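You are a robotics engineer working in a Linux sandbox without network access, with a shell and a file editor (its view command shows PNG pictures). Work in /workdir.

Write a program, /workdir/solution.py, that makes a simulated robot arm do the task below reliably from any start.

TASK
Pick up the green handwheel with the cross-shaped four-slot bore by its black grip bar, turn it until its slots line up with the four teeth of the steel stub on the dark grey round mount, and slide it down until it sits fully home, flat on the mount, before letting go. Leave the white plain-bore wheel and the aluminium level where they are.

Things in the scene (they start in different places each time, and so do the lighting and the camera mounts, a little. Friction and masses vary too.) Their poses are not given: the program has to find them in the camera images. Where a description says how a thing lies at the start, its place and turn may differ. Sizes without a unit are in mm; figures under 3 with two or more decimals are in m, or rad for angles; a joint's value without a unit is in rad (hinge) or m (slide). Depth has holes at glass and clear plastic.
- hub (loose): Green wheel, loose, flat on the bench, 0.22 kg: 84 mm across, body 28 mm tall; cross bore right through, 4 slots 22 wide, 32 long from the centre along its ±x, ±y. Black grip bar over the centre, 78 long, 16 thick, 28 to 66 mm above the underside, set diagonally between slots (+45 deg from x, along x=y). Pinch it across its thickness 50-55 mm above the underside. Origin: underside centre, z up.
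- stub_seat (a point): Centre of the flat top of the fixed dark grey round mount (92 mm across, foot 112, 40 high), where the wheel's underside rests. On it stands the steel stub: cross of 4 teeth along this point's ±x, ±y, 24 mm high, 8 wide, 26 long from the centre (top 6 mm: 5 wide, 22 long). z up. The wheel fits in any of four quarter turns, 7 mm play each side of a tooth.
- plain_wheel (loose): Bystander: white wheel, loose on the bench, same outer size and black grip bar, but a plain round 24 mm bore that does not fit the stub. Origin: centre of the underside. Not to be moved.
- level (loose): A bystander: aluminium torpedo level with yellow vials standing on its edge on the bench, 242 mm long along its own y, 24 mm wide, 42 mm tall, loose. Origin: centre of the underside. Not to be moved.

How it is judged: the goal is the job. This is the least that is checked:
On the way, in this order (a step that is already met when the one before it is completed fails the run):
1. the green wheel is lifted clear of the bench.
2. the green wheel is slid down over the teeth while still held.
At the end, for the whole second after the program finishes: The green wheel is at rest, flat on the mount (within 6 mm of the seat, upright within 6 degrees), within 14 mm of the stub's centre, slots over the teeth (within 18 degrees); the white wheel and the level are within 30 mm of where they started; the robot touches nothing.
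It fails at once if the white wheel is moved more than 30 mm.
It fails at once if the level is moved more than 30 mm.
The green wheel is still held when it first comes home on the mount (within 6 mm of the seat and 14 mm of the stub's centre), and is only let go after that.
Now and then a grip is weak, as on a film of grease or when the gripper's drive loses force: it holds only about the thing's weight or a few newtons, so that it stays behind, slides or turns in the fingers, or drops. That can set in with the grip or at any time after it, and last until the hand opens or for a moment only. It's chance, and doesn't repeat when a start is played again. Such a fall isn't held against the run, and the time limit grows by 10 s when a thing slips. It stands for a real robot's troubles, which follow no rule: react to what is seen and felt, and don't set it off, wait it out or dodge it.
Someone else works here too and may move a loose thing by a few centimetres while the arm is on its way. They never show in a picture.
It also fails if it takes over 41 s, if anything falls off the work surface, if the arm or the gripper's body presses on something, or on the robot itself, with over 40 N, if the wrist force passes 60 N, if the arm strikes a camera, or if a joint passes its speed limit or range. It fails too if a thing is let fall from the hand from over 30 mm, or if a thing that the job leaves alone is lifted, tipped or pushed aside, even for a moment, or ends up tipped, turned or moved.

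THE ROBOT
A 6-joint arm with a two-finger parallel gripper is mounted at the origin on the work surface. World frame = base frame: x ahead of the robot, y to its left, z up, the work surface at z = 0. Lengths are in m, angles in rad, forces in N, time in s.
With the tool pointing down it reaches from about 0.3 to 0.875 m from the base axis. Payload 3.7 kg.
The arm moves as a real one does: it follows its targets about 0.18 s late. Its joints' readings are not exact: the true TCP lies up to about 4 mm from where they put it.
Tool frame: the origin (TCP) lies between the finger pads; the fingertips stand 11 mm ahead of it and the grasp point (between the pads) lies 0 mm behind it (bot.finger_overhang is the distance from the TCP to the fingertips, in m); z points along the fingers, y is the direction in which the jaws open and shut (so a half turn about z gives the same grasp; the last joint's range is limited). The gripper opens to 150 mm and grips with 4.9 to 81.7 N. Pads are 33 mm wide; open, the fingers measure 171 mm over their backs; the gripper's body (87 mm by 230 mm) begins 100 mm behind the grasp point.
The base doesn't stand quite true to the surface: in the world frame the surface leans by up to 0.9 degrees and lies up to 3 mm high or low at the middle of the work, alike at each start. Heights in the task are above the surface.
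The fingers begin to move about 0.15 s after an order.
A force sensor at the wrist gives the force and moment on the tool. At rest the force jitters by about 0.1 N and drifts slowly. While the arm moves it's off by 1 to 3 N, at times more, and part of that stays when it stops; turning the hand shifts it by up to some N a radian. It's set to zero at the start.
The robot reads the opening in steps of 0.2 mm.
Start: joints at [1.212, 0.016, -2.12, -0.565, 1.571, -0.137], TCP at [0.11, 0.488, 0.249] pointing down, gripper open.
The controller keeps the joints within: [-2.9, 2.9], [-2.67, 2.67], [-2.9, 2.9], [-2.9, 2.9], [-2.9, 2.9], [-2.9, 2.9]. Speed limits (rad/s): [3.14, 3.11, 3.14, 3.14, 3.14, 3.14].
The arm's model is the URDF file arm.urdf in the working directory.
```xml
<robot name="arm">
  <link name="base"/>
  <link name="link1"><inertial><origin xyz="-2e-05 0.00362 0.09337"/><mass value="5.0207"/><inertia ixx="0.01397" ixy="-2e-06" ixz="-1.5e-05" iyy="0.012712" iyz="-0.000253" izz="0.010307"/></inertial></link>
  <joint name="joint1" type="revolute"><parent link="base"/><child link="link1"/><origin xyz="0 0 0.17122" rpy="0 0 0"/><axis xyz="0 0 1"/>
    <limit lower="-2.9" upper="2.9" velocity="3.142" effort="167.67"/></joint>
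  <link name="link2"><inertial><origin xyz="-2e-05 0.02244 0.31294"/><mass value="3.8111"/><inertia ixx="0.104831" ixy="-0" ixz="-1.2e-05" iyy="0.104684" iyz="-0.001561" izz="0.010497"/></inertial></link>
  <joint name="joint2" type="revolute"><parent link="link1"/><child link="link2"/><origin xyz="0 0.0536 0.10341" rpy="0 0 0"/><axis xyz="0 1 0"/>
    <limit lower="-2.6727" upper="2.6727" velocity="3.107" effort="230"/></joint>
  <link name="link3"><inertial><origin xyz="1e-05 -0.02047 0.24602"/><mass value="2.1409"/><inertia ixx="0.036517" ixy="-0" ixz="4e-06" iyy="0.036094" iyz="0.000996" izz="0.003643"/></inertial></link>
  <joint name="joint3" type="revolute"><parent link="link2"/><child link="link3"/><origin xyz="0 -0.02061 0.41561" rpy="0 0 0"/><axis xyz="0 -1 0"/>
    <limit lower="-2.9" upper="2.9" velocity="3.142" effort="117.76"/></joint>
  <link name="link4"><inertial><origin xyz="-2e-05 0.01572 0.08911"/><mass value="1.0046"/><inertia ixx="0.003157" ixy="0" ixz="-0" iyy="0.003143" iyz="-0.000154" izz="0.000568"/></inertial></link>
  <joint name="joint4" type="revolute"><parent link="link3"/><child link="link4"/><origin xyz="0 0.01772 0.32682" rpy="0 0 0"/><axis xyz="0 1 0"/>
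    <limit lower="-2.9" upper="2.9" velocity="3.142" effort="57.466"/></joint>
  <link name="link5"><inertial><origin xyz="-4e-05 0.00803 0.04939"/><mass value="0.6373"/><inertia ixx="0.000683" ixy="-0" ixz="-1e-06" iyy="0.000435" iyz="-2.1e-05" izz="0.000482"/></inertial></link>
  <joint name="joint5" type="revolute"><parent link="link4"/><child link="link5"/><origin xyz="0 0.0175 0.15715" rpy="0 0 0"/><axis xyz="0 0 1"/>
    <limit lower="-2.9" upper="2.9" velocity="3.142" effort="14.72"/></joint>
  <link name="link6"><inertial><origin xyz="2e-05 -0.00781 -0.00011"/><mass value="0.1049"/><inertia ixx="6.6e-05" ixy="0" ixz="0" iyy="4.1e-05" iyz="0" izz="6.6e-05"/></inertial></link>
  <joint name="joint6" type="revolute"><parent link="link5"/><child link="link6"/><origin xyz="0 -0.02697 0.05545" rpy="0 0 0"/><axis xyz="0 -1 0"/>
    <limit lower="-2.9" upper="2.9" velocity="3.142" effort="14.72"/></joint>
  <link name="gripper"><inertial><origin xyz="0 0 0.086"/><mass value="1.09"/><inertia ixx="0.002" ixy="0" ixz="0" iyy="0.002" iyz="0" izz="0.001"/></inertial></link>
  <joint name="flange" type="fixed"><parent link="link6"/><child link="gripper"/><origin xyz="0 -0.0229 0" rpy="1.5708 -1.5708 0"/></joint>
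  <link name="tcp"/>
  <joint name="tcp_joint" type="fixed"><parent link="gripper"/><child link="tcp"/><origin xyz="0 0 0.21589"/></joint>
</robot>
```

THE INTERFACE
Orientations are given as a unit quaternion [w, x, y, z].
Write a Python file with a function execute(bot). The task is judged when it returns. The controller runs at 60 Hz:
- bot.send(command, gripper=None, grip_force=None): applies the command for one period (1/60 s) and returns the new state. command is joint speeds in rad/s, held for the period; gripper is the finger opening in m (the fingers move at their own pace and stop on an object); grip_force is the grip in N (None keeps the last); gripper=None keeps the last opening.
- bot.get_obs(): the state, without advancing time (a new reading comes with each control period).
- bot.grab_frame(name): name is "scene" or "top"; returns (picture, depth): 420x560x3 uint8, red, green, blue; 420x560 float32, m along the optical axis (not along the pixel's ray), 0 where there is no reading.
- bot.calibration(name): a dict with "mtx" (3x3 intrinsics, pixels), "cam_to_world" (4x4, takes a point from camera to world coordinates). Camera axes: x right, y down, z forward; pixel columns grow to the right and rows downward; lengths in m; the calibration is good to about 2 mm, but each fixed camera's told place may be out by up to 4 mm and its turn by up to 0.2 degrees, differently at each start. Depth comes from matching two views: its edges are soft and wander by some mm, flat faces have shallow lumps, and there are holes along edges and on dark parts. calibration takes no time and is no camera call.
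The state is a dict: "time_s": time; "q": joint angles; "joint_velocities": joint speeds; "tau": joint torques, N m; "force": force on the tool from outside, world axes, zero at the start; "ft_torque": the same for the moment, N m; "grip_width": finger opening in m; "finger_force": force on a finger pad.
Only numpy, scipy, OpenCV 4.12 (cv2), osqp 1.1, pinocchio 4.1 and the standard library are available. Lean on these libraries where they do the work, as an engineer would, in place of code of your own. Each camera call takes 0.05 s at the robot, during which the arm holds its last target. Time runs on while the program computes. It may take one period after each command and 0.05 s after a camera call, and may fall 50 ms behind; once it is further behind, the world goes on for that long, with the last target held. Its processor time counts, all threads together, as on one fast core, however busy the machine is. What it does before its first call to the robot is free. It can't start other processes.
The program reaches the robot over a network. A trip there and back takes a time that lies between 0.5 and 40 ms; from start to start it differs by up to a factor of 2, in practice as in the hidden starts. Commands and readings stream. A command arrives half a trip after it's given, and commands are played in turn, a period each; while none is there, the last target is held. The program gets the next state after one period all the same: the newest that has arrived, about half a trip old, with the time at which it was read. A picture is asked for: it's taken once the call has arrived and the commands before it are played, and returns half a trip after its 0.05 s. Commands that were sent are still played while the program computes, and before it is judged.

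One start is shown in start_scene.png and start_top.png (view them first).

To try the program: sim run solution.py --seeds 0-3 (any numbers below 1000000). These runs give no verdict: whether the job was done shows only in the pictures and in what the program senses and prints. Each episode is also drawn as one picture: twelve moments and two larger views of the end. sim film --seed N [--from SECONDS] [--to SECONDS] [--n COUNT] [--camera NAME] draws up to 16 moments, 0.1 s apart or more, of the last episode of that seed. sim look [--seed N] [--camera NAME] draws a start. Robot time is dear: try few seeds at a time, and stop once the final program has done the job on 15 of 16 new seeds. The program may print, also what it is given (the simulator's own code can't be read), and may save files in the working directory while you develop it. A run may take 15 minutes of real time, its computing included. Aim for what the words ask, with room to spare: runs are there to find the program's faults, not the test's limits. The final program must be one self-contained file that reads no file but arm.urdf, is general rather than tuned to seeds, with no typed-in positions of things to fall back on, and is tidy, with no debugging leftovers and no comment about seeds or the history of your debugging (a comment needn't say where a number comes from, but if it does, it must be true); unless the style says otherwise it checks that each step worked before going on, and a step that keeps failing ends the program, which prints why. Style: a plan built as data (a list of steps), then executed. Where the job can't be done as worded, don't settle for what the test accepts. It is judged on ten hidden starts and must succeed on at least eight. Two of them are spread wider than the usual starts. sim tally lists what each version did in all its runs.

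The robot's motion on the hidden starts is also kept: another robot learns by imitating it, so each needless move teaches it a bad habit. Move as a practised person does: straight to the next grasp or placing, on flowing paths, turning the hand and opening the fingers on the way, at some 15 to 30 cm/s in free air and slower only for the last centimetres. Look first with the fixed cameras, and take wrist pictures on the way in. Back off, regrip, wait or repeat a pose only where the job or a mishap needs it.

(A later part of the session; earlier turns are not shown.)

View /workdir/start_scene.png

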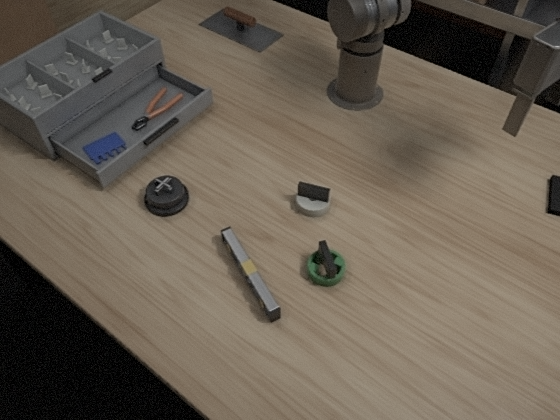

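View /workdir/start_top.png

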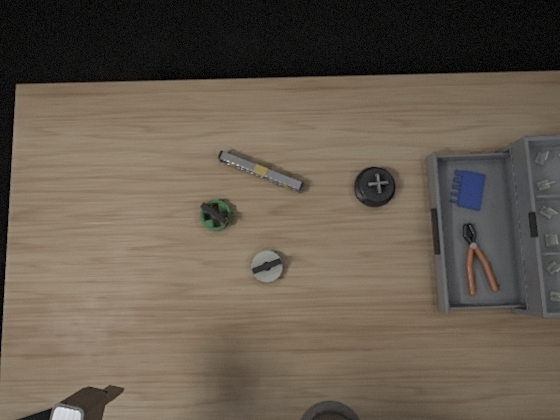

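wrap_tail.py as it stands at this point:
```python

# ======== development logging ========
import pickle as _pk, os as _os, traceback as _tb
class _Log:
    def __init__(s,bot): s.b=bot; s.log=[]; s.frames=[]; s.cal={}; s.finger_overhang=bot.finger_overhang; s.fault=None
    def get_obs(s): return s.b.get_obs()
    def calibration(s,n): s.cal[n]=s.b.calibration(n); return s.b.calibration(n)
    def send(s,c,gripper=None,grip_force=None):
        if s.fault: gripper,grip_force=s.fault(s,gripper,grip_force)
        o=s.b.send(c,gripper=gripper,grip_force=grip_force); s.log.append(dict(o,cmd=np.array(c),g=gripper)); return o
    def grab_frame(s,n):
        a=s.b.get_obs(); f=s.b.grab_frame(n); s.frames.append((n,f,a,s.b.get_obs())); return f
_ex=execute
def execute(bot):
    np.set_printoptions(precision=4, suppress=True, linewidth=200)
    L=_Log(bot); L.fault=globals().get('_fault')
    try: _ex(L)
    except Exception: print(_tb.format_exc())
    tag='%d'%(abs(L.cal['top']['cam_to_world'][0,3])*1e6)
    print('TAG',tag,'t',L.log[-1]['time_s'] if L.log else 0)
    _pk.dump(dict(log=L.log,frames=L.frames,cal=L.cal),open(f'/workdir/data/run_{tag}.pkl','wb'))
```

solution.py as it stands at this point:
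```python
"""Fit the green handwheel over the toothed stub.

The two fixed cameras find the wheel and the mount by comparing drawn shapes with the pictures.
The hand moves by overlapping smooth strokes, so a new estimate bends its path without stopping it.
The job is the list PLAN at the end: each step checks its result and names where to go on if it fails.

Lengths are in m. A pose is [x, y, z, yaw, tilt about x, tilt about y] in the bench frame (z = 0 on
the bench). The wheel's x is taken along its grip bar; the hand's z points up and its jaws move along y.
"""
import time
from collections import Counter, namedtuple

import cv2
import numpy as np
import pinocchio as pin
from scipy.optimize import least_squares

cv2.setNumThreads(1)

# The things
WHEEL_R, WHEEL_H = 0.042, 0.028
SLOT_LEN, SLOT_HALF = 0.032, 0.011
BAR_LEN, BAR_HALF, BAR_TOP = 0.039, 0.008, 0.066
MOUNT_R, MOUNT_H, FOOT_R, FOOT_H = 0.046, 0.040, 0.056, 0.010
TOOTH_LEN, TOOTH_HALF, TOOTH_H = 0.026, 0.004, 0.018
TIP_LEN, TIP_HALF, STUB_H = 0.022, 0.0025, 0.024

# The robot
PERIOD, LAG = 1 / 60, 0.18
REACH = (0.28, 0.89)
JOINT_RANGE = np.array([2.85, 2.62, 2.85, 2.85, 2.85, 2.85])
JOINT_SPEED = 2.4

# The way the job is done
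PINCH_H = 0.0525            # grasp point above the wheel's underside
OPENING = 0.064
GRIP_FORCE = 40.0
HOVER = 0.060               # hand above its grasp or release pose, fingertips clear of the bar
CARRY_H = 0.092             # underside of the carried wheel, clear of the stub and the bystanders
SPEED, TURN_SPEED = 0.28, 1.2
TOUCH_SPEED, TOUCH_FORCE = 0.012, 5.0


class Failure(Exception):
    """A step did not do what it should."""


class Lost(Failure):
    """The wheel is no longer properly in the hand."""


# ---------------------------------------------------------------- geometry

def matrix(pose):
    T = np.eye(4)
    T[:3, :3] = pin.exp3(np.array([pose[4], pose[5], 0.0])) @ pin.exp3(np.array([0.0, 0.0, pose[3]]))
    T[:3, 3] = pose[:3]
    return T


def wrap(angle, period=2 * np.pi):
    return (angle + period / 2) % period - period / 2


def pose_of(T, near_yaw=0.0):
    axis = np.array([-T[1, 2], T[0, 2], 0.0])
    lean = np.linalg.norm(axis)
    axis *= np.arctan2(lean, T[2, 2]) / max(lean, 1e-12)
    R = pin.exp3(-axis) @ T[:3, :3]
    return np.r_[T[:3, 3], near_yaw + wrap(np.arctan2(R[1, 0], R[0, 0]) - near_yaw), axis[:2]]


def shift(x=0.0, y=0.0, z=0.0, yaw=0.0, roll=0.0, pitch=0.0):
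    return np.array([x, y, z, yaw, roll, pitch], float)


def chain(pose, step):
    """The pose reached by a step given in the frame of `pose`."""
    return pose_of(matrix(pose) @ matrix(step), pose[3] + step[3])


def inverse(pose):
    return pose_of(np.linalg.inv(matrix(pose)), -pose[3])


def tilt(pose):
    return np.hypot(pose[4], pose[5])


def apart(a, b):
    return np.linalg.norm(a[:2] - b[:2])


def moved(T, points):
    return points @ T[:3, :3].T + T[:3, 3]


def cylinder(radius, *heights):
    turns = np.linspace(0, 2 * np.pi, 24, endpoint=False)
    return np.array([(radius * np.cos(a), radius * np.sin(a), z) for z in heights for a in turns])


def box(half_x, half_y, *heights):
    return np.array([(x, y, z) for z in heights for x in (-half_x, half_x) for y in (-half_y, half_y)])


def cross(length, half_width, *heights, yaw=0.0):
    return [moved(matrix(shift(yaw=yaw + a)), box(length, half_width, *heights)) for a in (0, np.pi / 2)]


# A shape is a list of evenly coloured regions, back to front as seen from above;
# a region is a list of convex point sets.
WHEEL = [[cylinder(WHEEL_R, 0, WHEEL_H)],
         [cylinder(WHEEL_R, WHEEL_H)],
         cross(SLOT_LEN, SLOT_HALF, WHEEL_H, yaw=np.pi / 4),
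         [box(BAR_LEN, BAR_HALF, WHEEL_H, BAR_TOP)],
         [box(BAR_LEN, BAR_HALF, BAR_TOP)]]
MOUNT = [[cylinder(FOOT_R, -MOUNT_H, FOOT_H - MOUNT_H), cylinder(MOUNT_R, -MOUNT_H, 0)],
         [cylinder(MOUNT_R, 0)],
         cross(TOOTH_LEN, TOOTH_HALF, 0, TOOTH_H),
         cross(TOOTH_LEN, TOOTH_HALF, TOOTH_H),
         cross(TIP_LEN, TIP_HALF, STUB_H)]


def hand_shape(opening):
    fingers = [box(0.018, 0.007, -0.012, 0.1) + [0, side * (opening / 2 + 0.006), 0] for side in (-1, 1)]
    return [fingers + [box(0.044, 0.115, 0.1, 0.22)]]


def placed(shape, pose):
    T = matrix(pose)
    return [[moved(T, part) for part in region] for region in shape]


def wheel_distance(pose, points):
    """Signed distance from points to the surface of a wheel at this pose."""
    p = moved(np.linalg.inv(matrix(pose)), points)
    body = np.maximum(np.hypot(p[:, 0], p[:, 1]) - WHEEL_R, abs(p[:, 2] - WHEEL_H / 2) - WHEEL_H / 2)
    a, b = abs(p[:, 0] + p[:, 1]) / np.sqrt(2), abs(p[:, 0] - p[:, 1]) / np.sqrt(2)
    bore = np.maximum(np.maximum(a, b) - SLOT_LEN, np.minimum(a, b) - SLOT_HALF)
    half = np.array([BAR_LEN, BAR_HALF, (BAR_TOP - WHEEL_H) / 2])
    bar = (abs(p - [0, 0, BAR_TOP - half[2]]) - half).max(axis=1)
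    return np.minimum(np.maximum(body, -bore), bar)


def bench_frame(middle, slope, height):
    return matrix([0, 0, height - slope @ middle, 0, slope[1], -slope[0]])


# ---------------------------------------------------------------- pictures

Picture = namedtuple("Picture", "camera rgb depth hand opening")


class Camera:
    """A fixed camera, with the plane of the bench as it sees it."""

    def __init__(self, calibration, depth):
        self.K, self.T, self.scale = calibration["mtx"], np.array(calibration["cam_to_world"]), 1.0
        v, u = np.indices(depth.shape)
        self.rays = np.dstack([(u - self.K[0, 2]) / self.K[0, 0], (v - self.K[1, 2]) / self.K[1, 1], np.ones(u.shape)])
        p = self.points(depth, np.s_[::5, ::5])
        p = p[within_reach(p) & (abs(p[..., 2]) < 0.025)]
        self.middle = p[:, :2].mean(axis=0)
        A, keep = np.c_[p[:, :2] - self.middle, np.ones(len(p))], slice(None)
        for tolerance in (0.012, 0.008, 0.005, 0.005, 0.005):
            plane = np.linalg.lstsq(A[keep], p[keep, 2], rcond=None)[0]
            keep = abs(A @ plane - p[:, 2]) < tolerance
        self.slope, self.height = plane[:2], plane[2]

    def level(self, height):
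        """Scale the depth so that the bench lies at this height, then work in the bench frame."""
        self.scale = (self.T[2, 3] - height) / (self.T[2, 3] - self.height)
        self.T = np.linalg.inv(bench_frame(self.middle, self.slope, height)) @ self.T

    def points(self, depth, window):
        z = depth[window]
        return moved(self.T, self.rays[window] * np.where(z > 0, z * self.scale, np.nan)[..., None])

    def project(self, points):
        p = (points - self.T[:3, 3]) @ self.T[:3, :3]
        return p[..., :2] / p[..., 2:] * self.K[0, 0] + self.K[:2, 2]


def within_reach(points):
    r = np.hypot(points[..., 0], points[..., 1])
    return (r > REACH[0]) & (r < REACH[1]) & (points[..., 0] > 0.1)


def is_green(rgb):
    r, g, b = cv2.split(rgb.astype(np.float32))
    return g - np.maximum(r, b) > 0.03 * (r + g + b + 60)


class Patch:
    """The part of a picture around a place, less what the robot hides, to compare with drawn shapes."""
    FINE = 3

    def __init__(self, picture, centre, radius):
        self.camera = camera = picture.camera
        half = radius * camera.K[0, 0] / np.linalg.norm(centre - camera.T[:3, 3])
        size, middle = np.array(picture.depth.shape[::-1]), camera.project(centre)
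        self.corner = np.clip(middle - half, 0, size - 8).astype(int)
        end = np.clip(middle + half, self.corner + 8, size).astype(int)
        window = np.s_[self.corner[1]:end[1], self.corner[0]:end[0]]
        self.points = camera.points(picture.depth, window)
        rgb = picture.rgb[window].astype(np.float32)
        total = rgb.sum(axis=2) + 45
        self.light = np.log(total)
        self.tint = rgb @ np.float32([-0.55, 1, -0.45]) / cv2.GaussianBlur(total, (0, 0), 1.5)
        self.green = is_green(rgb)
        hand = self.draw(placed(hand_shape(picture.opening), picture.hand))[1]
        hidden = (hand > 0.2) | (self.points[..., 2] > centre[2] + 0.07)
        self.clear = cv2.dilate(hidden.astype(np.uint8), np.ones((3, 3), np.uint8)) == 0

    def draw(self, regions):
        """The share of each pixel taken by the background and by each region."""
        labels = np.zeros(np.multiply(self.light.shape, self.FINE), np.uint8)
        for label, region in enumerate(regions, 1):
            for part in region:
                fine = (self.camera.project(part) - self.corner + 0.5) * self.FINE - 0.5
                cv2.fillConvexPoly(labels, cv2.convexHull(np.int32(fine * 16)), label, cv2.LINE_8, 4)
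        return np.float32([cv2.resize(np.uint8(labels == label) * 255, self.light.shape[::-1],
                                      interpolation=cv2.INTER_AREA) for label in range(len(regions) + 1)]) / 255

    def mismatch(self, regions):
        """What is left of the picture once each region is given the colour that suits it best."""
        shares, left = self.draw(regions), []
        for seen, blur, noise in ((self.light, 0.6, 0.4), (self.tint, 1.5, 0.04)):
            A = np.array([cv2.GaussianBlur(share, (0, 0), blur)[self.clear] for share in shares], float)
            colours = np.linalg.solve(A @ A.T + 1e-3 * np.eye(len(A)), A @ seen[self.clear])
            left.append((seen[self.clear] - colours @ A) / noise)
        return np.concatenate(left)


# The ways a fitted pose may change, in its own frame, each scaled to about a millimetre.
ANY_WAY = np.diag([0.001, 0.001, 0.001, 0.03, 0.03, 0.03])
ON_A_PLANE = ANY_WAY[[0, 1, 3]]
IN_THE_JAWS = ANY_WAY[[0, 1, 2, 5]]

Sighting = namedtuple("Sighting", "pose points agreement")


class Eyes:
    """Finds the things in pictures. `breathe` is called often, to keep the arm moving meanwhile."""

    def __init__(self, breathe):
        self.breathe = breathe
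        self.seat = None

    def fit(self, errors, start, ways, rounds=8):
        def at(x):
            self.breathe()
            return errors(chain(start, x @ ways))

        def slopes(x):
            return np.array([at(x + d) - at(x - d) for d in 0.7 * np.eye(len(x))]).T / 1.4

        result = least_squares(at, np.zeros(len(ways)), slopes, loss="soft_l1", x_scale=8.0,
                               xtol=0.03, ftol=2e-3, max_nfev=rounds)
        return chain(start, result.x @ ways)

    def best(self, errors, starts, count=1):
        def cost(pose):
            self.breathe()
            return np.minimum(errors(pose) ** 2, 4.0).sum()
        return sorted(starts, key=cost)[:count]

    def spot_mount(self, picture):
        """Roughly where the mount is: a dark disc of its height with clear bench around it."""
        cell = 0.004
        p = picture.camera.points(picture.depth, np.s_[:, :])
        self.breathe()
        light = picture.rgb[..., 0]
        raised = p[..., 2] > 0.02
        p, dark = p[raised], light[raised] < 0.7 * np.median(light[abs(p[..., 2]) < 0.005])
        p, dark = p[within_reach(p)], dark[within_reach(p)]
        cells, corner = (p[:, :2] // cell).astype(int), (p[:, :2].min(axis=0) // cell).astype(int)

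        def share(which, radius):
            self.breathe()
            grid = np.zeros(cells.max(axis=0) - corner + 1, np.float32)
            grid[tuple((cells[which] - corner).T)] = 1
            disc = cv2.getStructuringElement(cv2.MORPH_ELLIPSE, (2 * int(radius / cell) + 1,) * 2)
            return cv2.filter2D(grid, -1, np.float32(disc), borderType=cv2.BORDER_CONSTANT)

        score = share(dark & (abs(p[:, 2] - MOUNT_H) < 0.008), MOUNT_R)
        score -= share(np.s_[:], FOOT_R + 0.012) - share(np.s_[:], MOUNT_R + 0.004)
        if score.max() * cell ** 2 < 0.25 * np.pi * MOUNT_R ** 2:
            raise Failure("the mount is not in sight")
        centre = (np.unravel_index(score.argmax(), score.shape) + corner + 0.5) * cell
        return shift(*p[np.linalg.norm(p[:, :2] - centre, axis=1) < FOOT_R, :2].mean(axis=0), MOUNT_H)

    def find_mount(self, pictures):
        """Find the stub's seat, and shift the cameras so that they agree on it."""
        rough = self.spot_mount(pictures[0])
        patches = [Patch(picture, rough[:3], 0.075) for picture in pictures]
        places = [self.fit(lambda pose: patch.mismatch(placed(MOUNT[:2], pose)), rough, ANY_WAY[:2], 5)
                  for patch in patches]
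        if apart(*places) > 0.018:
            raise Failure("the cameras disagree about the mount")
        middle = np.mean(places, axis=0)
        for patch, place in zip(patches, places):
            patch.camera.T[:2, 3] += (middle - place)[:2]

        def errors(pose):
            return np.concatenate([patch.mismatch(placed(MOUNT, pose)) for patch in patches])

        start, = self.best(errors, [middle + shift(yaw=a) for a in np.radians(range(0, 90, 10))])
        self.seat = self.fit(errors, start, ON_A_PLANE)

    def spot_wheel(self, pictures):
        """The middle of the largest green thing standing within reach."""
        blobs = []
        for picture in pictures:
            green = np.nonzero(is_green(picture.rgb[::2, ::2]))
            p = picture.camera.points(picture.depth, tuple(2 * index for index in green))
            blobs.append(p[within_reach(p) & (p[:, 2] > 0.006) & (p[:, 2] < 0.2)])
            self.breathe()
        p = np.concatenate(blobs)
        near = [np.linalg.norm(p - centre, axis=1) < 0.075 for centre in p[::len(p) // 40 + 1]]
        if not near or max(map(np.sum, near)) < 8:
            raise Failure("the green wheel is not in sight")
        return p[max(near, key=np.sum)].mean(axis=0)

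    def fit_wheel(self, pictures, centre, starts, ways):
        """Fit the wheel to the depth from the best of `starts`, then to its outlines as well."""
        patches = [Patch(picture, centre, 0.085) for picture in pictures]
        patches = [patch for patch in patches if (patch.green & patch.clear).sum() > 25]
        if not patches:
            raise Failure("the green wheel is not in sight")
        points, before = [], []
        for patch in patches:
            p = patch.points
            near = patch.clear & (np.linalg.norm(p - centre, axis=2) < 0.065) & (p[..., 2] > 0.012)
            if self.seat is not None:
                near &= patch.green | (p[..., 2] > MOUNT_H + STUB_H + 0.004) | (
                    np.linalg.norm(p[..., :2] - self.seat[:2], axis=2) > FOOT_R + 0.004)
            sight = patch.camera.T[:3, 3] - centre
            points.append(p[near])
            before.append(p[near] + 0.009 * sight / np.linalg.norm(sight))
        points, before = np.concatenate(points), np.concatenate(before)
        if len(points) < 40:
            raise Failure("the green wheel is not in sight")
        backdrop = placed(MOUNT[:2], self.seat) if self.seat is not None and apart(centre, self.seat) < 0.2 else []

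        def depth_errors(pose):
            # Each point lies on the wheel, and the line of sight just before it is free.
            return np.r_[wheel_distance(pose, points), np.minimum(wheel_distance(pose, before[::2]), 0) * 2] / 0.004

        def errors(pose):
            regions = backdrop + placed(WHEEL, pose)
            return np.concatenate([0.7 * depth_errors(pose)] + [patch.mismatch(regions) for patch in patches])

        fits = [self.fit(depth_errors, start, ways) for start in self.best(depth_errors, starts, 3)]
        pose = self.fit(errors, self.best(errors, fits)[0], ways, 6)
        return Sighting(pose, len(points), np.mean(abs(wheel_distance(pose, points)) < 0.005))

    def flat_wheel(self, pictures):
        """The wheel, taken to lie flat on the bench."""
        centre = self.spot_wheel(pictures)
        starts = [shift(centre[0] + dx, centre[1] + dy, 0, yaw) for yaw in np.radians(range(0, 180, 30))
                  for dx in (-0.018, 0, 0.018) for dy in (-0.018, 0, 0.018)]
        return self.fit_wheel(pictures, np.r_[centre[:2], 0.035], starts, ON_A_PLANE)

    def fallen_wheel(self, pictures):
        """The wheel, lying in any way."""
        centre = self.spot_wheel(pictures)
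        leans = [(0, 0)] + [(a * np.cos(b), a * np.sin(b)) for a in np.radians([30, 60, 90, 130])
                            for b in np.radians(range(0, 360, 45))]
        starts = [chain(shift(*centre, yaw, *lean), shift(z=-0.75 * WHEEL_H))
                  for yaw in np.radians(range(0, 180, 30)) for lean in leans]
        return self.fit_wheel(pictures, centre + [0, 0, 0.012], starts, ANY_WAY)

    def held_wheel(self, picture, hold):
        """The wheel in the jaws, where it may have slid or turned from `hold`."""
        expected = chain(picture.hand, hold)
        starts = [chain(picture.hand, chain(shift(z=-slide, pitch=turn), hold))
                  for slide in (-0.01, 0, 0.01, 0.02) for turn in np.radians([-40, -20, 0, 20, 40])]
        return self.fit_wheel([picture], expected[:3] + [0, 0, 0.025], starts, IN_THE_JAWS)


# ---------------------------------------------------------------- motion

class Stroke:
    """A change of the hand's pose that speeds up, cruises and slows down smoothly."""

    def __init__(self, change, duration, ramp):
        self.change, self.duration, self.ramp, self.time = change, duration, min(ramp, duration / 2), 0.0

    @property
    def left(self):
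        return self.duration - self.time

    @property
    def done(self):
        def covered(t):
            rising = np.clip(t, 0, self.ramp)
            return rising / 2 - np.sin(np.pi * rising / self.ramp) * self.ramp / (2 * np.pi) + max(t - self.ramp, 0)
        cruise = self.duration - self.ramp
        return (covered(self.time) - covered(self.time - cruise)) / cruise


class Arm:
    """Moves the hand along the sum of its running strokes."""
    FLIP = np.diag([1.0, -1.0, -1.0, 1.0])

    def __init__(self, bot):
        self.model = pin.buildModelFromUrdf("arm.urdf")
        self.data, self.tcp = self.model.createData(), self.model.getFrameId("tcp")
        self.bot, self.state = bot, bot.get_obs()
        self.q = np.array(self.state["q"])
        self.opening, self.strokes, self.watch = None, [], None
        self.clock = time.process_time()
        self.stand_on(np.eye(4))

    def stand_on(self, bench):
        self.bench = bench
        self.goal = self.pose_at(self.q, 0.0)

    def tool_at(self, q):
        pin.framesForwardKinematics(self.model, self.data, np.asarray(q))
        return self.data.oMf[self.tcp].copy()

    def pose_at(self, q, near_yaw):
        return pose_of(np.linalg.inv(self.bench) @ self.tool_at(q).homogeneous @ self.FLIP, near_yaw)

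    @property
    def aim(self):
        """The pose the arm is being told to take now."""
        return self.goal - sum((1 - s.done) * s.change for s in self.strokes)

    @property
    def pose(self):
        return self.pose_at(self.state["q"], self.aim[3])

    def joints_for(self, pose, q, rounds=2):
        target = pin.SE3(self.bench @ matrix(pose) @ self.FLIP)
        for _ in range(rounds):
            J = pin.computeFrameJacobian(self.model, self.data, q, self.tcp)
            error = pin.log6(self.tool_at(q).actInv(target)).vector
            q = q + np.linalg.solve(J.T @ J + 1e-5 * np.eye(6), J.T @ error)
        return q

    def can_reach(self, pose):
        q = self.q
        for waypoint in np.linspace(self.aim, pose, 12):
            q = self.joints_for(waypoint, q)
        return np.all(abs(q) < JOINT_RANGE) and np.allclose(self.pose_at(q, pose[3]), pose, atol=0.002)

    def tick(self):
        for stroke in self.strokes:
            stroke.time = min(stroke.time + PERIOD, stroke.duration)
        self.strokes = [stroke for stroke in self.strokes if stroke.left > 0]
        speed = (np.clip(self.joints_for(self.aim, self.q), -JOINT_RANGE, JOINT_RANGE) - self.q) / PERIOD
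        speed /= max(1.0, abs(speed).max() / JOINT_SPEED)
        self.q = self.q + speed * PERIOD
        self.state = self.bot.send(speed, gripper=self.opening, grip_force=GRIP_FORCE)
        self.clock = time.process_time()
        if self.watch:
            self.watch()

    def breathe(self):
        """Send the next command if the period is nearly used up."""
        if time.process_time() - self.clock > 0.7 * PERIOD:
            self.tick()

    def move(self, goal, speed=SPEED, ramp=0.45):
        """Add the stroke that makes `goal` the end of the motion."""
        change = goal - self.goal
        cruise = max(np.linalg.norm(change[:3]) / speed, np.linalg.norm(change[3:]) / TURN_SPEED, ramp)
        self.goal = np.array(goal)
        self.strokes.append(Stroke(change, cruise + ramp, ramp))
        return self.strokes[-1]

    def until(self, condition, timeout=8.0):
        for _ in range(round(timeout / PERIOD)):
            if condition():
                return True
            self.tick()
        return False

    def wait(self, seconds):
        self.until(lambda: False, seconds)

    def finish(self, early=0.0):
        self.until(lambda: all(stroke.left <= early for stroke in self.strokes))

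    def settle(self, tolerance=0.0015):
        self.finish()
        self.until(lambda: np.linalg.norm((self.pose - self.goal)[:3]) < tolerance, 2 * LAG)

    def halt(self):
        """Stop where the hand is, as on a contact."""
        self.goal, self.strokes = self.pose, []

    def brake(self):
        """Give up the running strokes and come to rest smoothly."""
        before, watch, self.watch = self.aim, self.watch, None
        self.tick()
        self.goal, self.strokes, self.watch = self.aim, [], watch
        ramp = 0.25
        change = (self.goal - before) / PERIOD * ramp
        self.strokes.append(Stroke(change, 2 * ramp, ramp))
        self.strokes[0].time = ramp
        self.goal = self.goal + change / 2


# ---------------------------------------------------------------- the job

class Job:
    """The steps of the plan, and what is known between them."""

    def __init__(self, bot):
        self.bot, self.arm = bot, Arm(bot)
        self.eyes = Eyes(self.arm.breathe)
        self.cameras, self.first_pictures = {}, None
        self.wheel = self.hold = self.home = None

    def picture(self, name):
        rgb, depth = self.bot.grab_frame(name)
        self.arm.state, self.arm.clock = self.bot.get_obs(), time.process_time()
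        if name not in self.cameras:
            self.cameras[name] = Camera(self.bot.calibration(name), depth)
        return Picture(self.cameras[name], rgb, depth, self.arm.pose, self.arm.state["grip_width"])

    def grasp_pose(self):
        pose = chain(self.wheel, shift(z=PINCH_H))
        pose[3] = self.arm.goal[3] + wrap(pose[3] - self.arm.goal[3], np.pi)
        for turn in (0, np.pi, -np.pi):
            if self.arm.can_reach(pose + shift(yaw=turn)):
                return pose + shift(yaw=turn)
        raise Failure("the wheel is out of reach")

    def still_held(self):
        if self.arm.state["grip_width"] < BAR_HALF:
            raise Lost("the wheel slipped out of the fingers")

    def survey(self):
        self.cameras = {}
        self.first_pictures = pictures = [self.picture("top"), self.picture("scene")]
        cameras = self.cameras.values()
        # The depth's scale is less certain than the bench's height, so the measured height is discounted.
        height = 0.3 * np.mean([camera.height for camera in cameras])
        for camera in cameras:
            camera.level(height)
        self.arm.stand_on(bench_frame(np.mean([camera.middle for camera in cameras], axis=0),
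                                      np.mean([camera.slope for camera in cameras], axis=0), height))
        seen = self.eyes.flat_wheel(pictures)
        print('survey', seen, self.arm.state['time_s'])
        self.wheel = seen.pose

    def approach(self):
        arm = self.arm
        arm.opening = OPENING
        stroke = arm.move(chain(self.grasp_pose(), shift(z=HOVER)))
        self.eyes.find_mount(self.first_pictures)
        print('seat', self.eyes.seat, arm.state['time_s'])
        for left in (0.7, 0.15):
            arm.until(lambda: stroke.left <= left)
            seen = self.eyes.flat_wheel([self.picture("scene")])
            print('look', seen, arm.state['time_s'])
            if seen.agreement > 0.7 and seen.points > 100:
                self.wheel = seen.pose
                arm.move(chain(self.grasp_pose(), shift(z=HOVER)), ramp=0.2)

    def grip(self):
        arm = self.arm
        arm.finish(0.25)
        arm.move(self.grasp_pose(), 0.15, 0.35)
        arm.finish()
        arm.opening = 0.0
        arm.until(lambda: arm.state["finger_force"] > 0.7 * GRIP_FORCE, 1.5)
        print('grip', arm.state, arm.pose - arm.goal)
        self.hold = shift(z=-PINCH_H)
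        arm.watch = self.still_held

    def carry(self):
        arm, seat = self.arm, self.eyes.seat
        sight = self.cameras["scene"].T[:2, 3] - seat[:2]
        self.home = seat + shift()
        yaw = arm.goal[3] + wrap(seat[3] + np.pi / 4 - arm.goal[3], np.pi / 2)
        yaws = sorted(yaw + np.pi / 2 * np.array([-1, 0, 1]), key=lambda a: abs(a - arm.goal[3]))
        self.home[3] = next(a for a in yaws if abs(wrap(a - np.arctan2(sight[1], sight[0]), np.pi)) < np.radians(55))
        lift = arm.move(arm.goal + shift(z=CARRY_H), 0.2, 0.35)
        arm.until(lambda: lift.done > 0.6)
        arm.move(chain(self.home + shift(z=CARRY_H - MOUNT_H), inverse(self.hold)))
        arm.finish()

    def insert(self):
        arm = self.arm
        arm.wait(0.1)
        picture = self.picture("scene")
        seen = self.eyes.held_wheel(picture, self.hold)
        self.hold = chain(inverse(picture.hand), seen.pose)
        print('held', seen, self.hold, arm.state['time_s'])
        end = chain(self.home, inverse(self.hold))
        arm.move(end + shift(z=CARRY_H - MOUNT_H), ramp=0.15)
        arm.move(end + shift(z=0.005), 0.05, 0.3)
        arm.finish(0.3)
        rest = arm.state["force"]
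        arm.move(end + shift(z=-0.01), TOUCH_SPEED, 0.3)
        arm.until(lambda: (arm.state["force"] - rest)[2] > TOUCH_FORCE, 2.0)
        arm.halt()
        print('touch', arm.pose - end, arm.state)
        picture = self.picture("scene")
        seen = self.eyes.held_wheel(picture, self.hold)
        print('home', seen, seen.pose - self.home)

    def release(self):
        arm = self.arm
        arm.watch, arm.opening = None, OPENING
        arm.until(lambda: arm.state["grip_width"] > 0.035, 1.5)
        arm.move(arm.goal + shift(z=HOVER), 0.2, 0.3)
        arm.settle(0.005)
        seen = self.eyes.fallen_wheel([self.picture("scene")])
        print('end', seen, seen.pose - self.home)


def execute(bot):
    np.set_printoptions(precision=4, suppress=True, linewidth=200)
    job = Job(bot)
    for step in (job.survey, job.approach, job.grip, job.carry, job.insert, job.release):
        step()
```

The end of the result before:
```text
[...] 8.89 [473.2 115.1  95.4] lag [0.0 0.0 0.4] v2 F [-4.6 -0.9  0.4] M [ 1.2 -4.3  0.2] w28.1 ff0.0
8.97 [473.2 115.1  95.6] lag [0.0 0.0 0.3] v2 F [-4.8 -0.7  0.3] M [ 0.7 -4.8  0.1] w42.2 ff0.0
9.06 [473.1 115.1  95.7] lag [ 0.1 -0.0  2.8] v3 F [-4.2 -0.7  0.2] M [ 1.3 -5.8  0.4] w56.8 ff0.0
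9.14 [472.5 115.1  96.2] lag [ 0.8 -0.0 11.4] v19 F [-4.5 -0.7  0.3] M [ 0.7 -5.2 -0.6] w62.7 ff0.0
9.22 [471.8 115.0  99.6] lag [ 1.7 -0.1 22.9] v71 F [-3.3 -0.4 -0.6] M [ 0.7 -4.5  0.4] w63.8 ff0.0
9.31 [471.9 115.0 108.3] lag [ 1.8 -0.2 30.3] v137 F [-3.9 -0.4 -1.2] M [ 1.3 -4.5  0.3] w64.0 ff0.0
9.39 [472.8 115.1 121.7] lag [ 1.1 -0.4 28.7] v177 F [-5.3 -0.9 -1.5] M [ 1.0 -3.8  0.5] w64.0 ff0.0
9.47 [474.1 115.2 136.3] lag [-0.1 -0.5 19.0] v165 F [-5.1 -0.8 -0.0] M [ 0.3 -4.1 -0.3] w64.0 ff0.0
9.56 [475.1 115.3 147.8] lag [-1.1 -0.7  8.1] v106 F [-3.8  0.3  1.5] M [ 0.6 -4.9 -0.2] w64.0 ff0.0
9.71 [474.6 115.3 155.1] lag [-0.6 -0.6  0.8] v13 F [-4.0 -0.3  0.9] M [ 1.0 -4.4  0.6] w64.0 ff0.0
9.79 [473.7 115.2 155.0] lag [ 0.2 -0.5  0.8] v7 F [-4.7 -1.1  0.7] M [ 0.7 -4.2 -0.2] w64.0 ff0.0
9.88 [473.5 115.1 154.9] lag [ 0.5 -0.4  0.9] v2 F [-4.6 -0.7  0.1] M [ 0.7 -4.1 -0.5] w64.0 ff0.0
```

```bash
cd /workdir; python3 - <<'E'
s=open('solution.py').read()

s=s.replace('''class Lost(Failure):
    """The wheel is no longer properly in the hand."""
''','''class Unclear(Failure):
    """The first pictures did not show what is needed."""


class Lost(Failure):
    """The wheel is not in the hand, or not where it was thought to be."""


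class Blocked(Failure):
    """The held wheel did not go home."""
''')
s=s.replace('raise Failure("the mount is not','raise Unclear("the mount is not').replace('raise Failure("the cameras dis','raise Unclear("the cameras dis')
s=s.replace('''TOUCH_SPEED, TOUCH_FORCE = 0.012, 5.0
''','''SLIDE_SPEED, TOUCH_SPEED = 0.045, 0.012
TOUCH_FORCE, BUMP_FORCE = 4.0, 10.0
''')

a=s.index("    def spot_wheel"); b=s.index("        points, before = [], []")
s=s[:a]+'''    def spot_wheel(self, pictures):
        """The middle of the largest green thing standing within reach, or None."""
        blobs = []
        for picture in pictures:
            green = np.nonzero(is_green(picture.rgb[::2, ::2]))
            p = picture.camera.points(picture.depth, tuple(2 * index for index in green))
            blobs.append(p[within_reach(p) & (p[:, 2] > 0.006) & (p[:, 2] < 0.2)])
            self.breathe()
        p = np.concatenate(blobs)
        groups = [p[np.linalg.norm(p - centre, axis=1) < 0.075] for centre in p[::len(p) // 40 + 1]]
        largest = max(groups, key=len, default=[])
        return largest.mean(axis=0) if len(largest) >= 8 else None

    def fit_wheel(self, pictures, centre, starts, ways):
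        """Fit the wheel to the depth from the best of `starts`, then to its outlines as well."""
        patches = [Patch(picture, centre, 0.085) for picture in pictures]
        patches = [patch for patch in patches if (patch.green & patch.clear).sum() > 25]
        if not patches:
            return UNSEEN
'''+s[b:]
s=s.replace('''            if self.seat is not None:
                near &= patch.green | (p[..., 2] > MOUNT_H + STUB_H + 0.004) | (
                    np.linalg.norm(p[..., :2] - self.seat[:2], axis=2) > FOOT_R + 0.004)
''','''            off_mount = np.linalg.norm(p[..., :2] - self.seat[:2], axis=2) > FOOT_R + 0.004
            near &= patch.green | off_mount | (p[..., 2] > MOUNT_H + STUB_H + 0.004)
''').replace('''            raise Failure("the green wheel is not in sight")
        backdrop = placed(MOUNT[:2], self.seat) if self.seat is not None and apart''','''            return UNSEEN
        backdrop = placed(MOUNT[:2], self.seat) if apart''')
s=s.replace('''Sighting = namedtuple("Sighting", "pose points agreement")
''','''
class Sighting(namedtuple("Sighting", "pose points agreement")):
    """A fitted pose, the number of depth points behind it and the share of them that lie on the wheel."""

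    @property
    def good(self):
        return self.points > 150 and self.agreement > 0.7


UNSEEN = Sighting(None, 0, 0.0)
''')
s=s.replace('''        centre = self.spot_wheel(pictures)
''','''        centre = self.spot_wheel(pictures)
        if centre is None:
            return UNSEEN
''')

a=s.index("    def halt(self)")
s=s[:a]+'''    def halt(self):
        """Stop a slow descent at the height the hand has reached."""
        self.goal, self.strokes = np.r_[self.aim[:2], self.pose[2], self.aim[3:]], []

    def brake(self):
        """Give up the running strokes and come to rest smoothly."""
        ramp = 0.2
        velocity = sum((s.share(s.time) - s.share(s.time - PERIOD)) * s.change for s in self.strokes) / PERIOD
        self.goal = self.aim + velocity * ramp / 2
        self.strokes = [Stroke(velocity * ramp, 2 * ramp, ramp, time=ramp)] if self.strokes else []

    @property
    def push(self):
        """The upward force on the tool, over the last few readings."""
        return np.mean(self.pushes)


# ---------------------------------------------------------------- the job

class Job:
    """The steps of the plan, and what is known between them."""

    def __init__(self, bot):
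        self.bot, self.arm = bot, Arm(bot)
        self.eyes = Eyes(self.arm.breathe)
        self.cameras = {}
        self.wheel = None       # the loose wheel's pose
        self.hold = None        # the held wheel's pose in the hand
        self.home = None        # the pose the wheel is to end in

    def picture(self, name):
        rgb, depth = self.bot.grab_frame(name)
        self.arm.state, self.arm.clock = self.bot.get_obs(), time.process_time()
        if name not in self.cameras:
            self.cameras[name] = Camera(self.bot.calibration(name), depth)
        return Picture(self.cameras[name], rgb, depth, self.arm.pose, self.arm.state["grip_width"])

    def turns(self, pose, period):
        """The reachable turns of a hand pose by multiples of `period`, the least turning first."""
        now = self.arm.goal
        swing = np.arctan2(pose[1], pose[0]) - np.arctan2(now[1], now[0])
        easiest = now[3] + swing / 2
        yaws = easiest + wrap(pose[3] - easiest, period) + period * np.arange(-2, 3)
        for yaw in sorted(yaws, key=lambda a: abs(a - easiest)):
            if self.arm.can_reach(pose + shift(yaw=yaw - pose[3])):
                yield yaw
        raise Failure("the place to go to is out of reach")

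    def above_grasp(self, height):
        """The hand's pose at some height above its grasp of the loose wheel."""
        grasp = chain(self.wheel, shift(z=PINCH_H))
        grasp[4:] *= MAX_LEAN / max(tilt(grasp), MAX_LEAN)
        return chain(grasp, shift(z=height))

    def above_home(self, height):
        """The hand's pose that has the held wheel at some height above its home."""
        return chain(self.home + shift(z=height), inverse(self.hold))

    def follow_wheel(self, picture):
        """Take note if the wheel has been moved on the bench; tell whether it has."""
        if self.wheel[2] > 0 or tilt(self.wheel) > 0:
            return False
        seen = self.eyes.flat_wheel([picture])
        if not seen.good:
            return False
        turn = wrap(seen.pose[3] - self.wheel[3], np.pi)
        if apart(seen.pose, self.wheel) < 0.005 and abs(turn) < np.radians(7):
            return False
        self.wheel = shift(*seen.pose[:3], self.wheel[3] + turn)
        return True

    def measure_hold(self, picture):
        """Update where the wheel sits in the hand, and return its pose."""
        seen = self.eyes.held_wheel(picture, self.hold)
        if not seen.good:
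            raise Blocked("the held wheel cannot be made out")
        self.hold = chain(inverse(picture.hand), seen.pose)
        if tilt(self.hold) < np.radians(4.5):
            self.hold[3:] = 0
        return seen.pose

    def is_home(self, pose):
        return abs(pose[2] - MOUNT_H) < 0.006 and apart(pose, self.home) < 0.012 and tilt(pose) < np.radians(9)

    def check_held(self):
        if self.arm.state["grip_width"] < 1.5 * BAR_HALF:
            raise Lost("the wheel slipped out of the fingers")

    # The steps

    def survey(self):
        """Find the bench, the mount and the wheel with both cameras."""
        self.cameras = {}
        pictures = [self.picture("top"), self.picture("scene")]
        cameras = self.cameras.values()
        # The depth's scale is less certain than the bench's height, so the measured height is discounted.
        height = 0.3 * np.mean([camera.height for camera in cameras])
        for camera in cameras:
            camera.level(height)
        self.arm.stand_on(bench_frame(np.mean([camera.middle for camera in cameras], axis=0),
                                      np.mean([camera.slope for camera in cameras], axis=0), height))
        self.eyes.find_mount(pictures)
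        seen = self.eyes.flat_wheel(pictures)
        if not seen.good:
            raise Unclear("the green wheel is not in sight")
        self.wheel = seen.pose

    def approach(self):
        """Go to above the grip bar, setting the fingers and looking again on the way."""
        arm = self.arm
        arm.opening = OPENING
        self.wheel[3] = next(self.turns(self.above_grasp(0), np.pi))
        stroke = arm.move(self.above_grasp(HOVER))
        if stroke.left > 1.2:
            arm.until(lambda: stroke.left < 0.8)
            if self.follow_wheel(self.picture("scene")):
                arm.move(self.above_grasp(HOVER), ramp=0.3)
        arm.finish(early=0.22)

    def grip(self):
        """Come down around the bar, with a last look while it starts, and close the fingers."""
        arm = self.arm
        picture = self.picture("scene")
        arm.move(self.above_grasp(0), 0.15, 0.4)
        if self.follow_wheel(picture):
            arm.brake()
            arm.move(self.above_grasp(HOVER - 0.012), ramp=0.25)
            arm.finish(early=0.2)
            arm.move(self.above_grasp(0), 0.15, 0.35)
        rest = arm.push
        arm.until(lambda: arm.left < 0.15 or arm.push - rest > BUMP_FORCE)
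        if arm.push - rest > BUMP_FORCE:
            arm.halt()
            raise Lost("the fingers met something on the way down")
        arm.opening = 0.0
        arm.until(lambda: arm.state["finger_force"] > 0.7 * GRIP_FORCE and arm.state["grip_width"] < 2.3 * BAR_HALF, 1.2)
        if abs(arm.state["grip_width"] - 2 * BAR_HALF) > 0.003:
            raise Lost("the fingers did not close on the grip bar")
        if arm.state["finger_force"] < 0.5 * GRIP_FORCE:
            raise Lost("the grip is weak")
        self.hold = shift(z=-PINCH_H)
        arm.watch = self.check_held

    def carry(self):
        """Lift the wheel and take it over the stub, turning its slots to the teeth on the way."""
        arm, seat = self.arm, self.eyes.seat
        lift = arm.move(arm.goal + shift(z=max(CARRY_H + PINCH_H - arm.goal[2], 0.02)), 0.2, 0.35)
        # The bar lies diagonally between the slots. Of the quarter turns that fit, those are passed over
        # in which the gripper's body would hide the wheel from the scene camera.
        sight = self.cameras["scene"].T[:2, 3] - seat[:2]
        yaws = self.turns(seat + shift(z=PINCH_H, yaw=np.pi / 4), np.pi / 2)
        yaw = next(a for a in yaws if abs(wrap(a - np.arctan2(sight[1], sight[0]), np.pi)) < np.radians(65))
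        self.home = shift(*seat[:3], yaw)
        arm.until(lambda: lift.done > 0.5)
        arm.move(self.above_home(CARRY_H - MOUNT_H))
        arm.finish()

    def insert(self):
        """Line the wheel up by sight, slide it down until it touches, and see that it is home."""
        arm = self.arm
        arm.settle(0.004)
        rest = arm.push
        for _ in range(3):
            picture = self.picture("scene")
            planned = self.above_home(0.005)
            arm.move(planned, SLIDE_SPEED, 0.35)
            self.measure_hold(picture)
            change = self.above_home(0.005) - planned
            if np.linalg.norm(change[:3]) < 0.011 and tilt(change) < np.radians(6):
                break
            arm.brake()
            arm.move(self.above_home(STUB_H + 0.018), 0.1, 0.3)
            arm.settle()
            rest = arm.push
        else:
            raise Blocked("the wheel keeps shifting in the fingers")

        def touching():
            return arm.push - rest > TOUCH_FORCE

        arm.move(self.above_home(0.005), ramp=0.22)
        if not arm.until(lambda: arm.left < 0.3 or touching()) or not touching():
            arm.move(self.above_home(-0.008), TOUCH_SPEED, 0.3)
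            arm.until(touching, arm.left + LAG)
        arm.halt()
        if not self.is_home(self.measure_hold(self.picture("scene"))):
            raise Blocked("the wheel stopped short of its seat")

    def release(self):
        """Let go, draw back and see that the wheel stayed home."""
        arm = self.arm
        arm.watch, arm.opening = None, OPENING
        if not arm.until(lambda: arm.state["grip_width"] > 3 * BAR_HALF, 2.0):
            raise Failure("the fingers do not open")
        arm.move(arm.goal + shift(z=HOVER), 0.2, 0.3)
        arm.finish()
        seen = self.eyes.fallen_wheel([self.picture("scene")])
        if not (seen.good and self.is_home(seen.pose)):
            raise Lost("the wheel did not stay on its seat")

    # The remedies

    def pause(self):
        self.arm.wait(0.1)

    def back_off(self):
        """Draw the held wheel back above the teeth."""
        arm = self.arm
        arm.halt()
        arm.move(arm.goal + shift(z=max(self.above_home(STUB_H + 0.018)[2] - arm.goal[2], 0)), 0.1, 0.25)
        arm.finish()

    def find_again(self):
        """Stop, open the hand and find the wheel, rising further only if the hand hides it."""
        arm = self.arm
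        arm.watch, arm.opening = None, OPENING
        by_mount = apart(arm.pose, self.eyes.seat) < 0.15
        if arm.aim[2] < arm.pose[2] - 0.003:
            arm.halt()
        else:
            arm.brake()
        arm.until(lambda: arm.state["grip_width"] > 4 * BAR_HALF, 1.0)
        for height in (PINCH_H + HOVER + by_mount * (MOUNT_H + STUB_H), 0.25, 0.33):
            if arm.goal[2] < height:
                arm.move(shift(*arm.goal[:2], height, arm.goal[3]), ramp=0.3)
            arm.settle(0.005)
            seen = self.eyes.fallen_wheel([self.picture("scene"), self.picture("top")])
            if seen.points > 350 and seen.agreement > 0.8:
                break
        if not seen.good:
            raise Failure("the green wheel cannot be found again")
        if tilt(seen.pose) > 2 * MAX_LEAN:
            raise Failure("the wheel has toppled, and its grip bar cannot be pinched from above")
        self.wheel = seen.pose
        if tilt(self.wheel) < np.radians(7):
            self.wheel[4:] = 0
            self.wheel[2] *= self.wheel[2] > 0.006


# ---------------------------------------------------------------- the plan

PLAN = [Job.survey, Job.approach, Job.grip, Job.carry, Job.insert, Job.release]

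# For each kind of failure: the remedy, and the step to go on from.
RECOVERY = {Unclear: (Job.pause, Job.survey),
            Lost: (Job.find_again, Job.approach),
            Blocked: (Job.back_off, Job.insert)}
TRIES = 4


def execute(bot):
    job, failures = Job(bot), Counter()
    steps = list(PLAN)
    while steps:
        step = steps.pop(0)
        try:
            step(job)
        except Failure as failure:
            failures[step] += 1
            print(f"{job.arm.state['time_s']:.1f} s, {step.__name__}: {failure}")
            if type(failure) not in RECOVERY or failures[step] >= TRIES:
                job.arm.watch = None
                job.arm.brake()
                job.arm.finish()
                print("Stopped: the job is not done.")
                return
            remedy, resume = RECOVERY[type(failure)]
            steps = [remedy] + PLAN[PLAN.index(resume):]
    print("The green wheel is home.")
'''
s=s.replace('''    def __init__(self, change, duration, ramp):
        self.change, self.duration, self.ramp, self.time = change, duration, min(ramp, duration / 2), 0.0
''','''    def __init__(self, change, duration, ramp, time=0.0):
        self.change, self.duration, self.ramp, self.time = change, duration, ramp, time
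''').replace('''    def done(self):
        def covered(t):''','''    def done(self):
        return self.share(self.time)

    def share(self, when):
        def covered(t):''').replace("(covered(self.time) - covered(self.time - cruise))","(covered(when) - covered(when - cruise))")
s=s.replace('''        self.clock = time.process_time()
        self.stand_on''','''        self.pushes = deque([self.state["force"][2]], maxlen=3)
        self.clock = time.process_time()
        self.stand_on''').replace('''        self.clock = time.process_time()
        if self.watch''','''        self.pushes.append(self.state["force"][2])
        self.clock = time.process_time()
        if self.watch''').replace("import Counter, namedtuple","import Counter, deque, namedtuple")
s=s.replace('''    def finish(self, early=0.0):
        self.until(lambda: all(stroke.left <= early for stroke in self.strokes))
''','''    @property
    def left(self):
        """The time until the running strokes end."""
        return max((stroke.left for stroke in self.strokes), default=0.0)

    def finish(self, early=0.0):
        self.until(lambda: self.left <= early)
''').replace("GRIP_FORCE = 40.0\n","GRIP_FORCE = 40.0\nMAX_LEAN = np.radians(28)   # of the hand, when it takes a wheel that lies aslant\n")
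s=s.replace('''        if not arm.until(lambda: arm.left < 0.3 or touching()) or not touching():
''','''        arm.until(lambda: arm.left < 0.3 or touching())
        if not touching():
''')
open('solution.py','w').write(s)

t=open('wrap_tail.py').read()
t=t.replace("_ex=execute",'''_ex=execute
_bot=[None]
def _trace(cls,name):
    f=getattr(cls,name)
    def g(s,*a):
        t=_bot[0].log[-1]['time_s'] if _bot[0].log else 0
        r=f(s,*a)
        if name=='find_mount': print('  seat',s.seat[[0,1,3]]); return
        print('  %.2f-%.2f'%(t,_bot[0].log[-1]['time_s']),name,*((r.pose,'d',(r.pose[:3]-s.seat[:3])*1000,r.points,'%.2f'%r.agreement) if r.points else ('unseen',)), ('hold',chain(inverse(a[0].hand),r.pose)) if name=='held_wheel' and r.points else '')
        _bot[0].fits.append((name,len(_bot[0].frames)-1,r.pose,a[1].copy() if name=='held_wheel' else None))
        return r
    setattr(cls,name,g)
for _n in ('find_mount','flat_wheel','fallen_wheel','held_wheel'): _trace(Eyes,_n)''').replace("L=_Log(bot);","L=_Log(bot); L.fits=[]; _bot[0]=L;").replace("cal=L.cal)","cal=L.cal,fits=L.fits)")
t=t.replace("    print('TAG'","    w=[o['time_s'] for o in L.log if o['g']==0 and 0.012<o['grip_width']<0.0165 and o['finger_force']<30]\n    if len(w)>3: print('  weak',len(w),w[0],w[-1])\n    print('TAG'")
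open('wrap_tail.py','w').write(t)
E
cat solution.py wrap_tail.py > dev.py; sim run dev.py --seeds 3-6
```

```text
seed 3: ran (11.07 s)
  peaks (forces smoothed over 0.04 s; joint_speed as a share of its limit): {'wrist_N': 11.12, 'joint_speed': 0.39}; upsets: ['hub was moved 25 mm at 1.8 s']
  printed:
      seat [ 0.5406 -0.054   0.5121]
      0.31-0.59 flat_wheel [ 0.5477  0.2978  0.      0.3449 -0.      0.    ] d [  7.133  351.7482 -40.    ] 1712 0.93 
      2.02-2.31 flat_wheel [ 0.5348  0.3184  0.      0.3666 -0.      0.    ] d [ -5.7988 372.364  -40.    ] 1034 0.95 
      2.69-2.91 flat_wheel [ 0.5348  0.3182  0.      0.3735 -0.      0.    ] d [ -5.7503 372.1823 -40.    ] 1046 0.94 
      6.21-6.44 held_wheel [ 0.5405 -0.0531  0.09    1.2931 -0.0212  0.0043] d [-0.0359  0.8735 49.9812] 564 0.90 ('hold', array([-0.0013, -0.0002, -0.0554,  0.    ,  0.    ,  0.0222]))
      8.36-8.52 held_wheel [ 0.542  -0.0532  0.0375  1.2976  0.0268 -0.0118] d [ 1.4546  0.7513 -2.5329] 647 0.97 ('hold', array([-0.0003,  0.0001, -0.0558,  0.    , -0.    , -0.0287]))
      9.37-9.77 fallen_wheel [ 0.5419 -0.0535  0.0373  1.2931  0.0201  0.009 ] d [ 1.2855  0.4885 -2.7128] 967 0.94 
    The green wheel is home.
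    TAG 459114 t 9.7667
seed 4: ran (11.27 s)
  peaks (forces smoothed over 0.04 s; joint_speed as a share of its limit): {'wrist_N': 5.08, 'joint_speed': 0.22}
  printed:
      seat [ 0.5723 -0.1302  0.4871]
      0.31-0.57 flat_wheel [ 0.539   0.3333  0.      1.6274 -0.      0.    ] d [-33.3704 463.4801 -40.    ] 1708 0.94 
      1.94-2.19 flat_wheel [ 0.5381  0.3341  0.      1.6499 -0.      0.    ] d [-34.22   464.2526 -40.    ] 1070 0.94 
      2.59-2.82 flat_wheel [ 0.5377  0.3337  0.      1.6548 -0.      0.    ] d [-34.6704 463.8499 -40.    ] 1004 0.96 
      6.40-6.61 held_wheel [ 0.5667 -0.1327  0.0887  1.2734 -0.0568  0.0168] d [-5.5999 -2.4694 48.7487] 564 0.88 ('hold', array([-0.006 ,  0.0037, -0.056 ,  0.    ,  0.    ,  0.0594]))
      8.53-8.71 held_wheel [ 0.5739 -0.1291  0.038   1.2725  0.0341 -0.0144] d [ 1.5713  1.1307 -2.0468] 379 0.98 ('hold', array([-0.0044,  0.0038, -0.056 ,  0.    , -0.    , -0.037 ]))
      9.56-9.96 fallen_wheel [ 0.5734 -0.1283  0.0384  1.2482  0.0421  0.0033] d [ 1.0752  1.8489 -1.5864] 717 0.93 
    The green wheel is home.
    TAG 450089 t 9.9583
seed 5: ran (11.09 s)
  peaks (forces smoothed over 0.04 s; joint_speed as a share of its limit): {'wrist_N': 6.14, 'joint_speed': 0.36}
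  printed:
      seat [ 0.6807 -0.1375  0.2033]
      0.28-0.55 flat_wheel [ 0.5352  0.0749  0.      0.2575 -0.      0.    ] d [-145.4947  212.4563  -40.    ] 1463 0.93 
      2.38-2.60 flat_wheel [ 0.5345  0.0752  0.      0.2777 -0.      0.    ] d [-146.2123  212.7016  -40.    ] 892 0.93 
      3.03-3.25 flat_wheel [ 0.5348  0.075   0.      0.2724 -0.      0.    ] d [-145.8673  212.5203  -40.    ] 892 0.92 
      6.13-6.32 held_wheel [ 0.6791 -0.138   0.089   0.9804  0.0219 -0.016 ] d [-1.5795 -0.4745 48.9946] 695 0.84 ('hold', array([-0.0017, -0.0008, -0.0561,  0.    ,  0.    , -0.0269]))
      8.32-8.53 held_wheel [ 0.6824 -0.137   0.039   0.9887  0.0257 -0.0207] d [ 1.6853  0.4977 -0.9571] 659 0.93 ('hold', array([-0.0008, -0.0008, -0.0545,  0.    , -0.    , -0.0317]))
      9.38-9.78 fallen_wheel [ 0.6829 -0.1365  0.039   1.0194  0.0352 -0.0383] d [ 2.2206  1.0358 -0.9789] 946 0.97 
    The green wheel is home.
    TAG 436706 t 9.775
seed 6: ran (34.76 s)
  peaks (forces smoothed over 0.04 s; joint_speed as a share of its limit): {'wrist_N': 13.57, 'joint_speed': 0.27}
  printed:
      seat [ 0.4656 -0.1052  0.8056]
      0.49-0.72 flat_wheel [ 0.5681  0.0619  0.      1.8495 -0.      0.    ] d [102.5238 167.0454 -40.    ] 1538 0.95 
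      2.67-2.86 flat_wheel [ 0.5682  0.0619  0.      1.8501 -0.      0.    ] d [102.6534 167.0538 -40.    ] 869 0.95 
      3.33-3.52 flat_wheel [ 0.5676  0.0617  0.      1.8493 -0.      0.    ] d [101.9974 166.8959 -40.    ] 803 0.96 
      6.18-6.42 held_wheel [ 0.4677 -0.1067  0.0886  1.5933 -0.0351 -0.0011] d [ 2.1064 -1.5904 48.6121] 527 0.84 ('hold', array([-0.0031, -0.0008, -0.0561,  0.    ,  0.    ,  0.035 ]))
      8.33-8.50 held_wheel [ 0.4652 -0.1047  0.0369  1.5911  0.0231 -0.0036] d [-0.4003  0.4081 -3.0778] 448 0.95 ('hold', array([-0.002 ,  0.0011, -0.0569,  0.    , -0.    , -0.0249]))
      9.35-9.71 fallen_wheel [ 0.4698 -0.1037  0.0541  0.1995 -0.7462  0.8111] d [ 4.2448  1.4246 14.142 ] 668 0.73 
    9.7 s, release: the wheel did not stay on its seat
      10.31-10.97 fallen_wheel [ 0.4681 -0.1029  0.038   1.578   0.0193 -0.0147] d [ 2.4892  2.2448 -2.0266] 993 0.95 
      14.11-14.34 held_wheel [ 0.4669 -0.1094  0.0914  1.5904 -0.0607 -0.0025] d [ 1.3183 -4.2251 51.3767] 505 0.83 ('hold', array([-0.0042, -0.0005, -0.0535, -0.    ,  0.    ,  0.0603]))
      16.23-16.39 held_wheel [ 0.4668 -0.1022  0.0378  1.5911  0.0364 -0.0033] d [ 1.2238  2.9383 -2.2023] 438 0.95 ('hold', array([-0.0005, -0.0004, -0.0538,  0.    ,  0.    , -0.0383]))
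      17.24-17.68 fallen_wheel [ 0.4668 -0.1012  0.0541  0.0551 -0.6232  0.9118] d [ 1.2173  3.9794 14.0917] 669 0.74 
    17.7 s, release: the wheel did not stay on its seat
      18.28-18.96 fallen_wheel [ 0.4678 -0.1024  0.0381  1.6002 -0.014  -0.0036] d [ 2.2015  2.7708 -1.9143] 1018 0.95 
      22.10-22.30 held_wheel [ 0.4669 -0.107   0.0915  1.5914 -0.0397 -0.0018] d [ 1.3727 -1.8171 51.496 ] 479 0.87 ('hold', array([-0.0018, -0.0008, -0.0533,  0.    ,  0.    ,  0.0396]))
      24.18-24.38 held_wheel [ 0.466  -0.1036  0.0371  1.591   0.0247 -0.0034] d [ 0.4625  1.5125 -2.9091] 423 0.96 ('hold', array([ 0.0003,  0.0001, -0.0547,  0.    ,  0.    , -0.0265]))
      25.23-25.57 fallen_wheel [ 0.4698 -0.103   0.054   0.4038 -0.7645  0.7695] d [ 4.273   2.1773 13.9644] 652 0.73 
    25.6 s, release: the wheel did not stay on its seat
      26.18-26.80 fallen_wheel [ 0.4671 -0.1033  0.0378  1.5465  0.0116 -0.0011] d [ 1.5152  1.8752 -2.158 ] 961 0.95 
      29.94-30.11 held_wheel [ 0.4653 -0.1089  0.0901  1.589  -0.0649 -0.0016] d [-0.2849 -3.7025 50.0905] 508 0.84 ('hold', array([-0.0038,  0.0005, -0.0544,  0.    , -0.    ,  0.0649]))
      32.14-32.31 held_wheel [ 0.4677 -0.1021  0.0373  1.5911  0.0409 -0.0032] d [ 2.0846  3.0714 -2.6579] 433 0.95 ('hold', array([-0.0002, -0.0002, -0.0542, -0.    ,  0.    , -0.0424]))
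      33.16-33.45 fallen_wheel [ 0.4702 -0.1019  0.0559  0.1193 -0.7431  0.8595] d [ 4.6564  3.222  15.9462] 671 0.71 
    33.5 s, release: the wheel did not stay on its seat
    Stopped: the job is not done.
    TAG 428942 t 33.45
seed 3 drawn, picture: /workdir/pics/film_16_3.png
seed 4 drawn, picture: /workdir/pics/film_16_4.png
seed 5 drawn, picture: /workdir/pics/film_16_5.png
seed 6 drawn, picture: /workdir/pics/film_16_6.png
4 run
```

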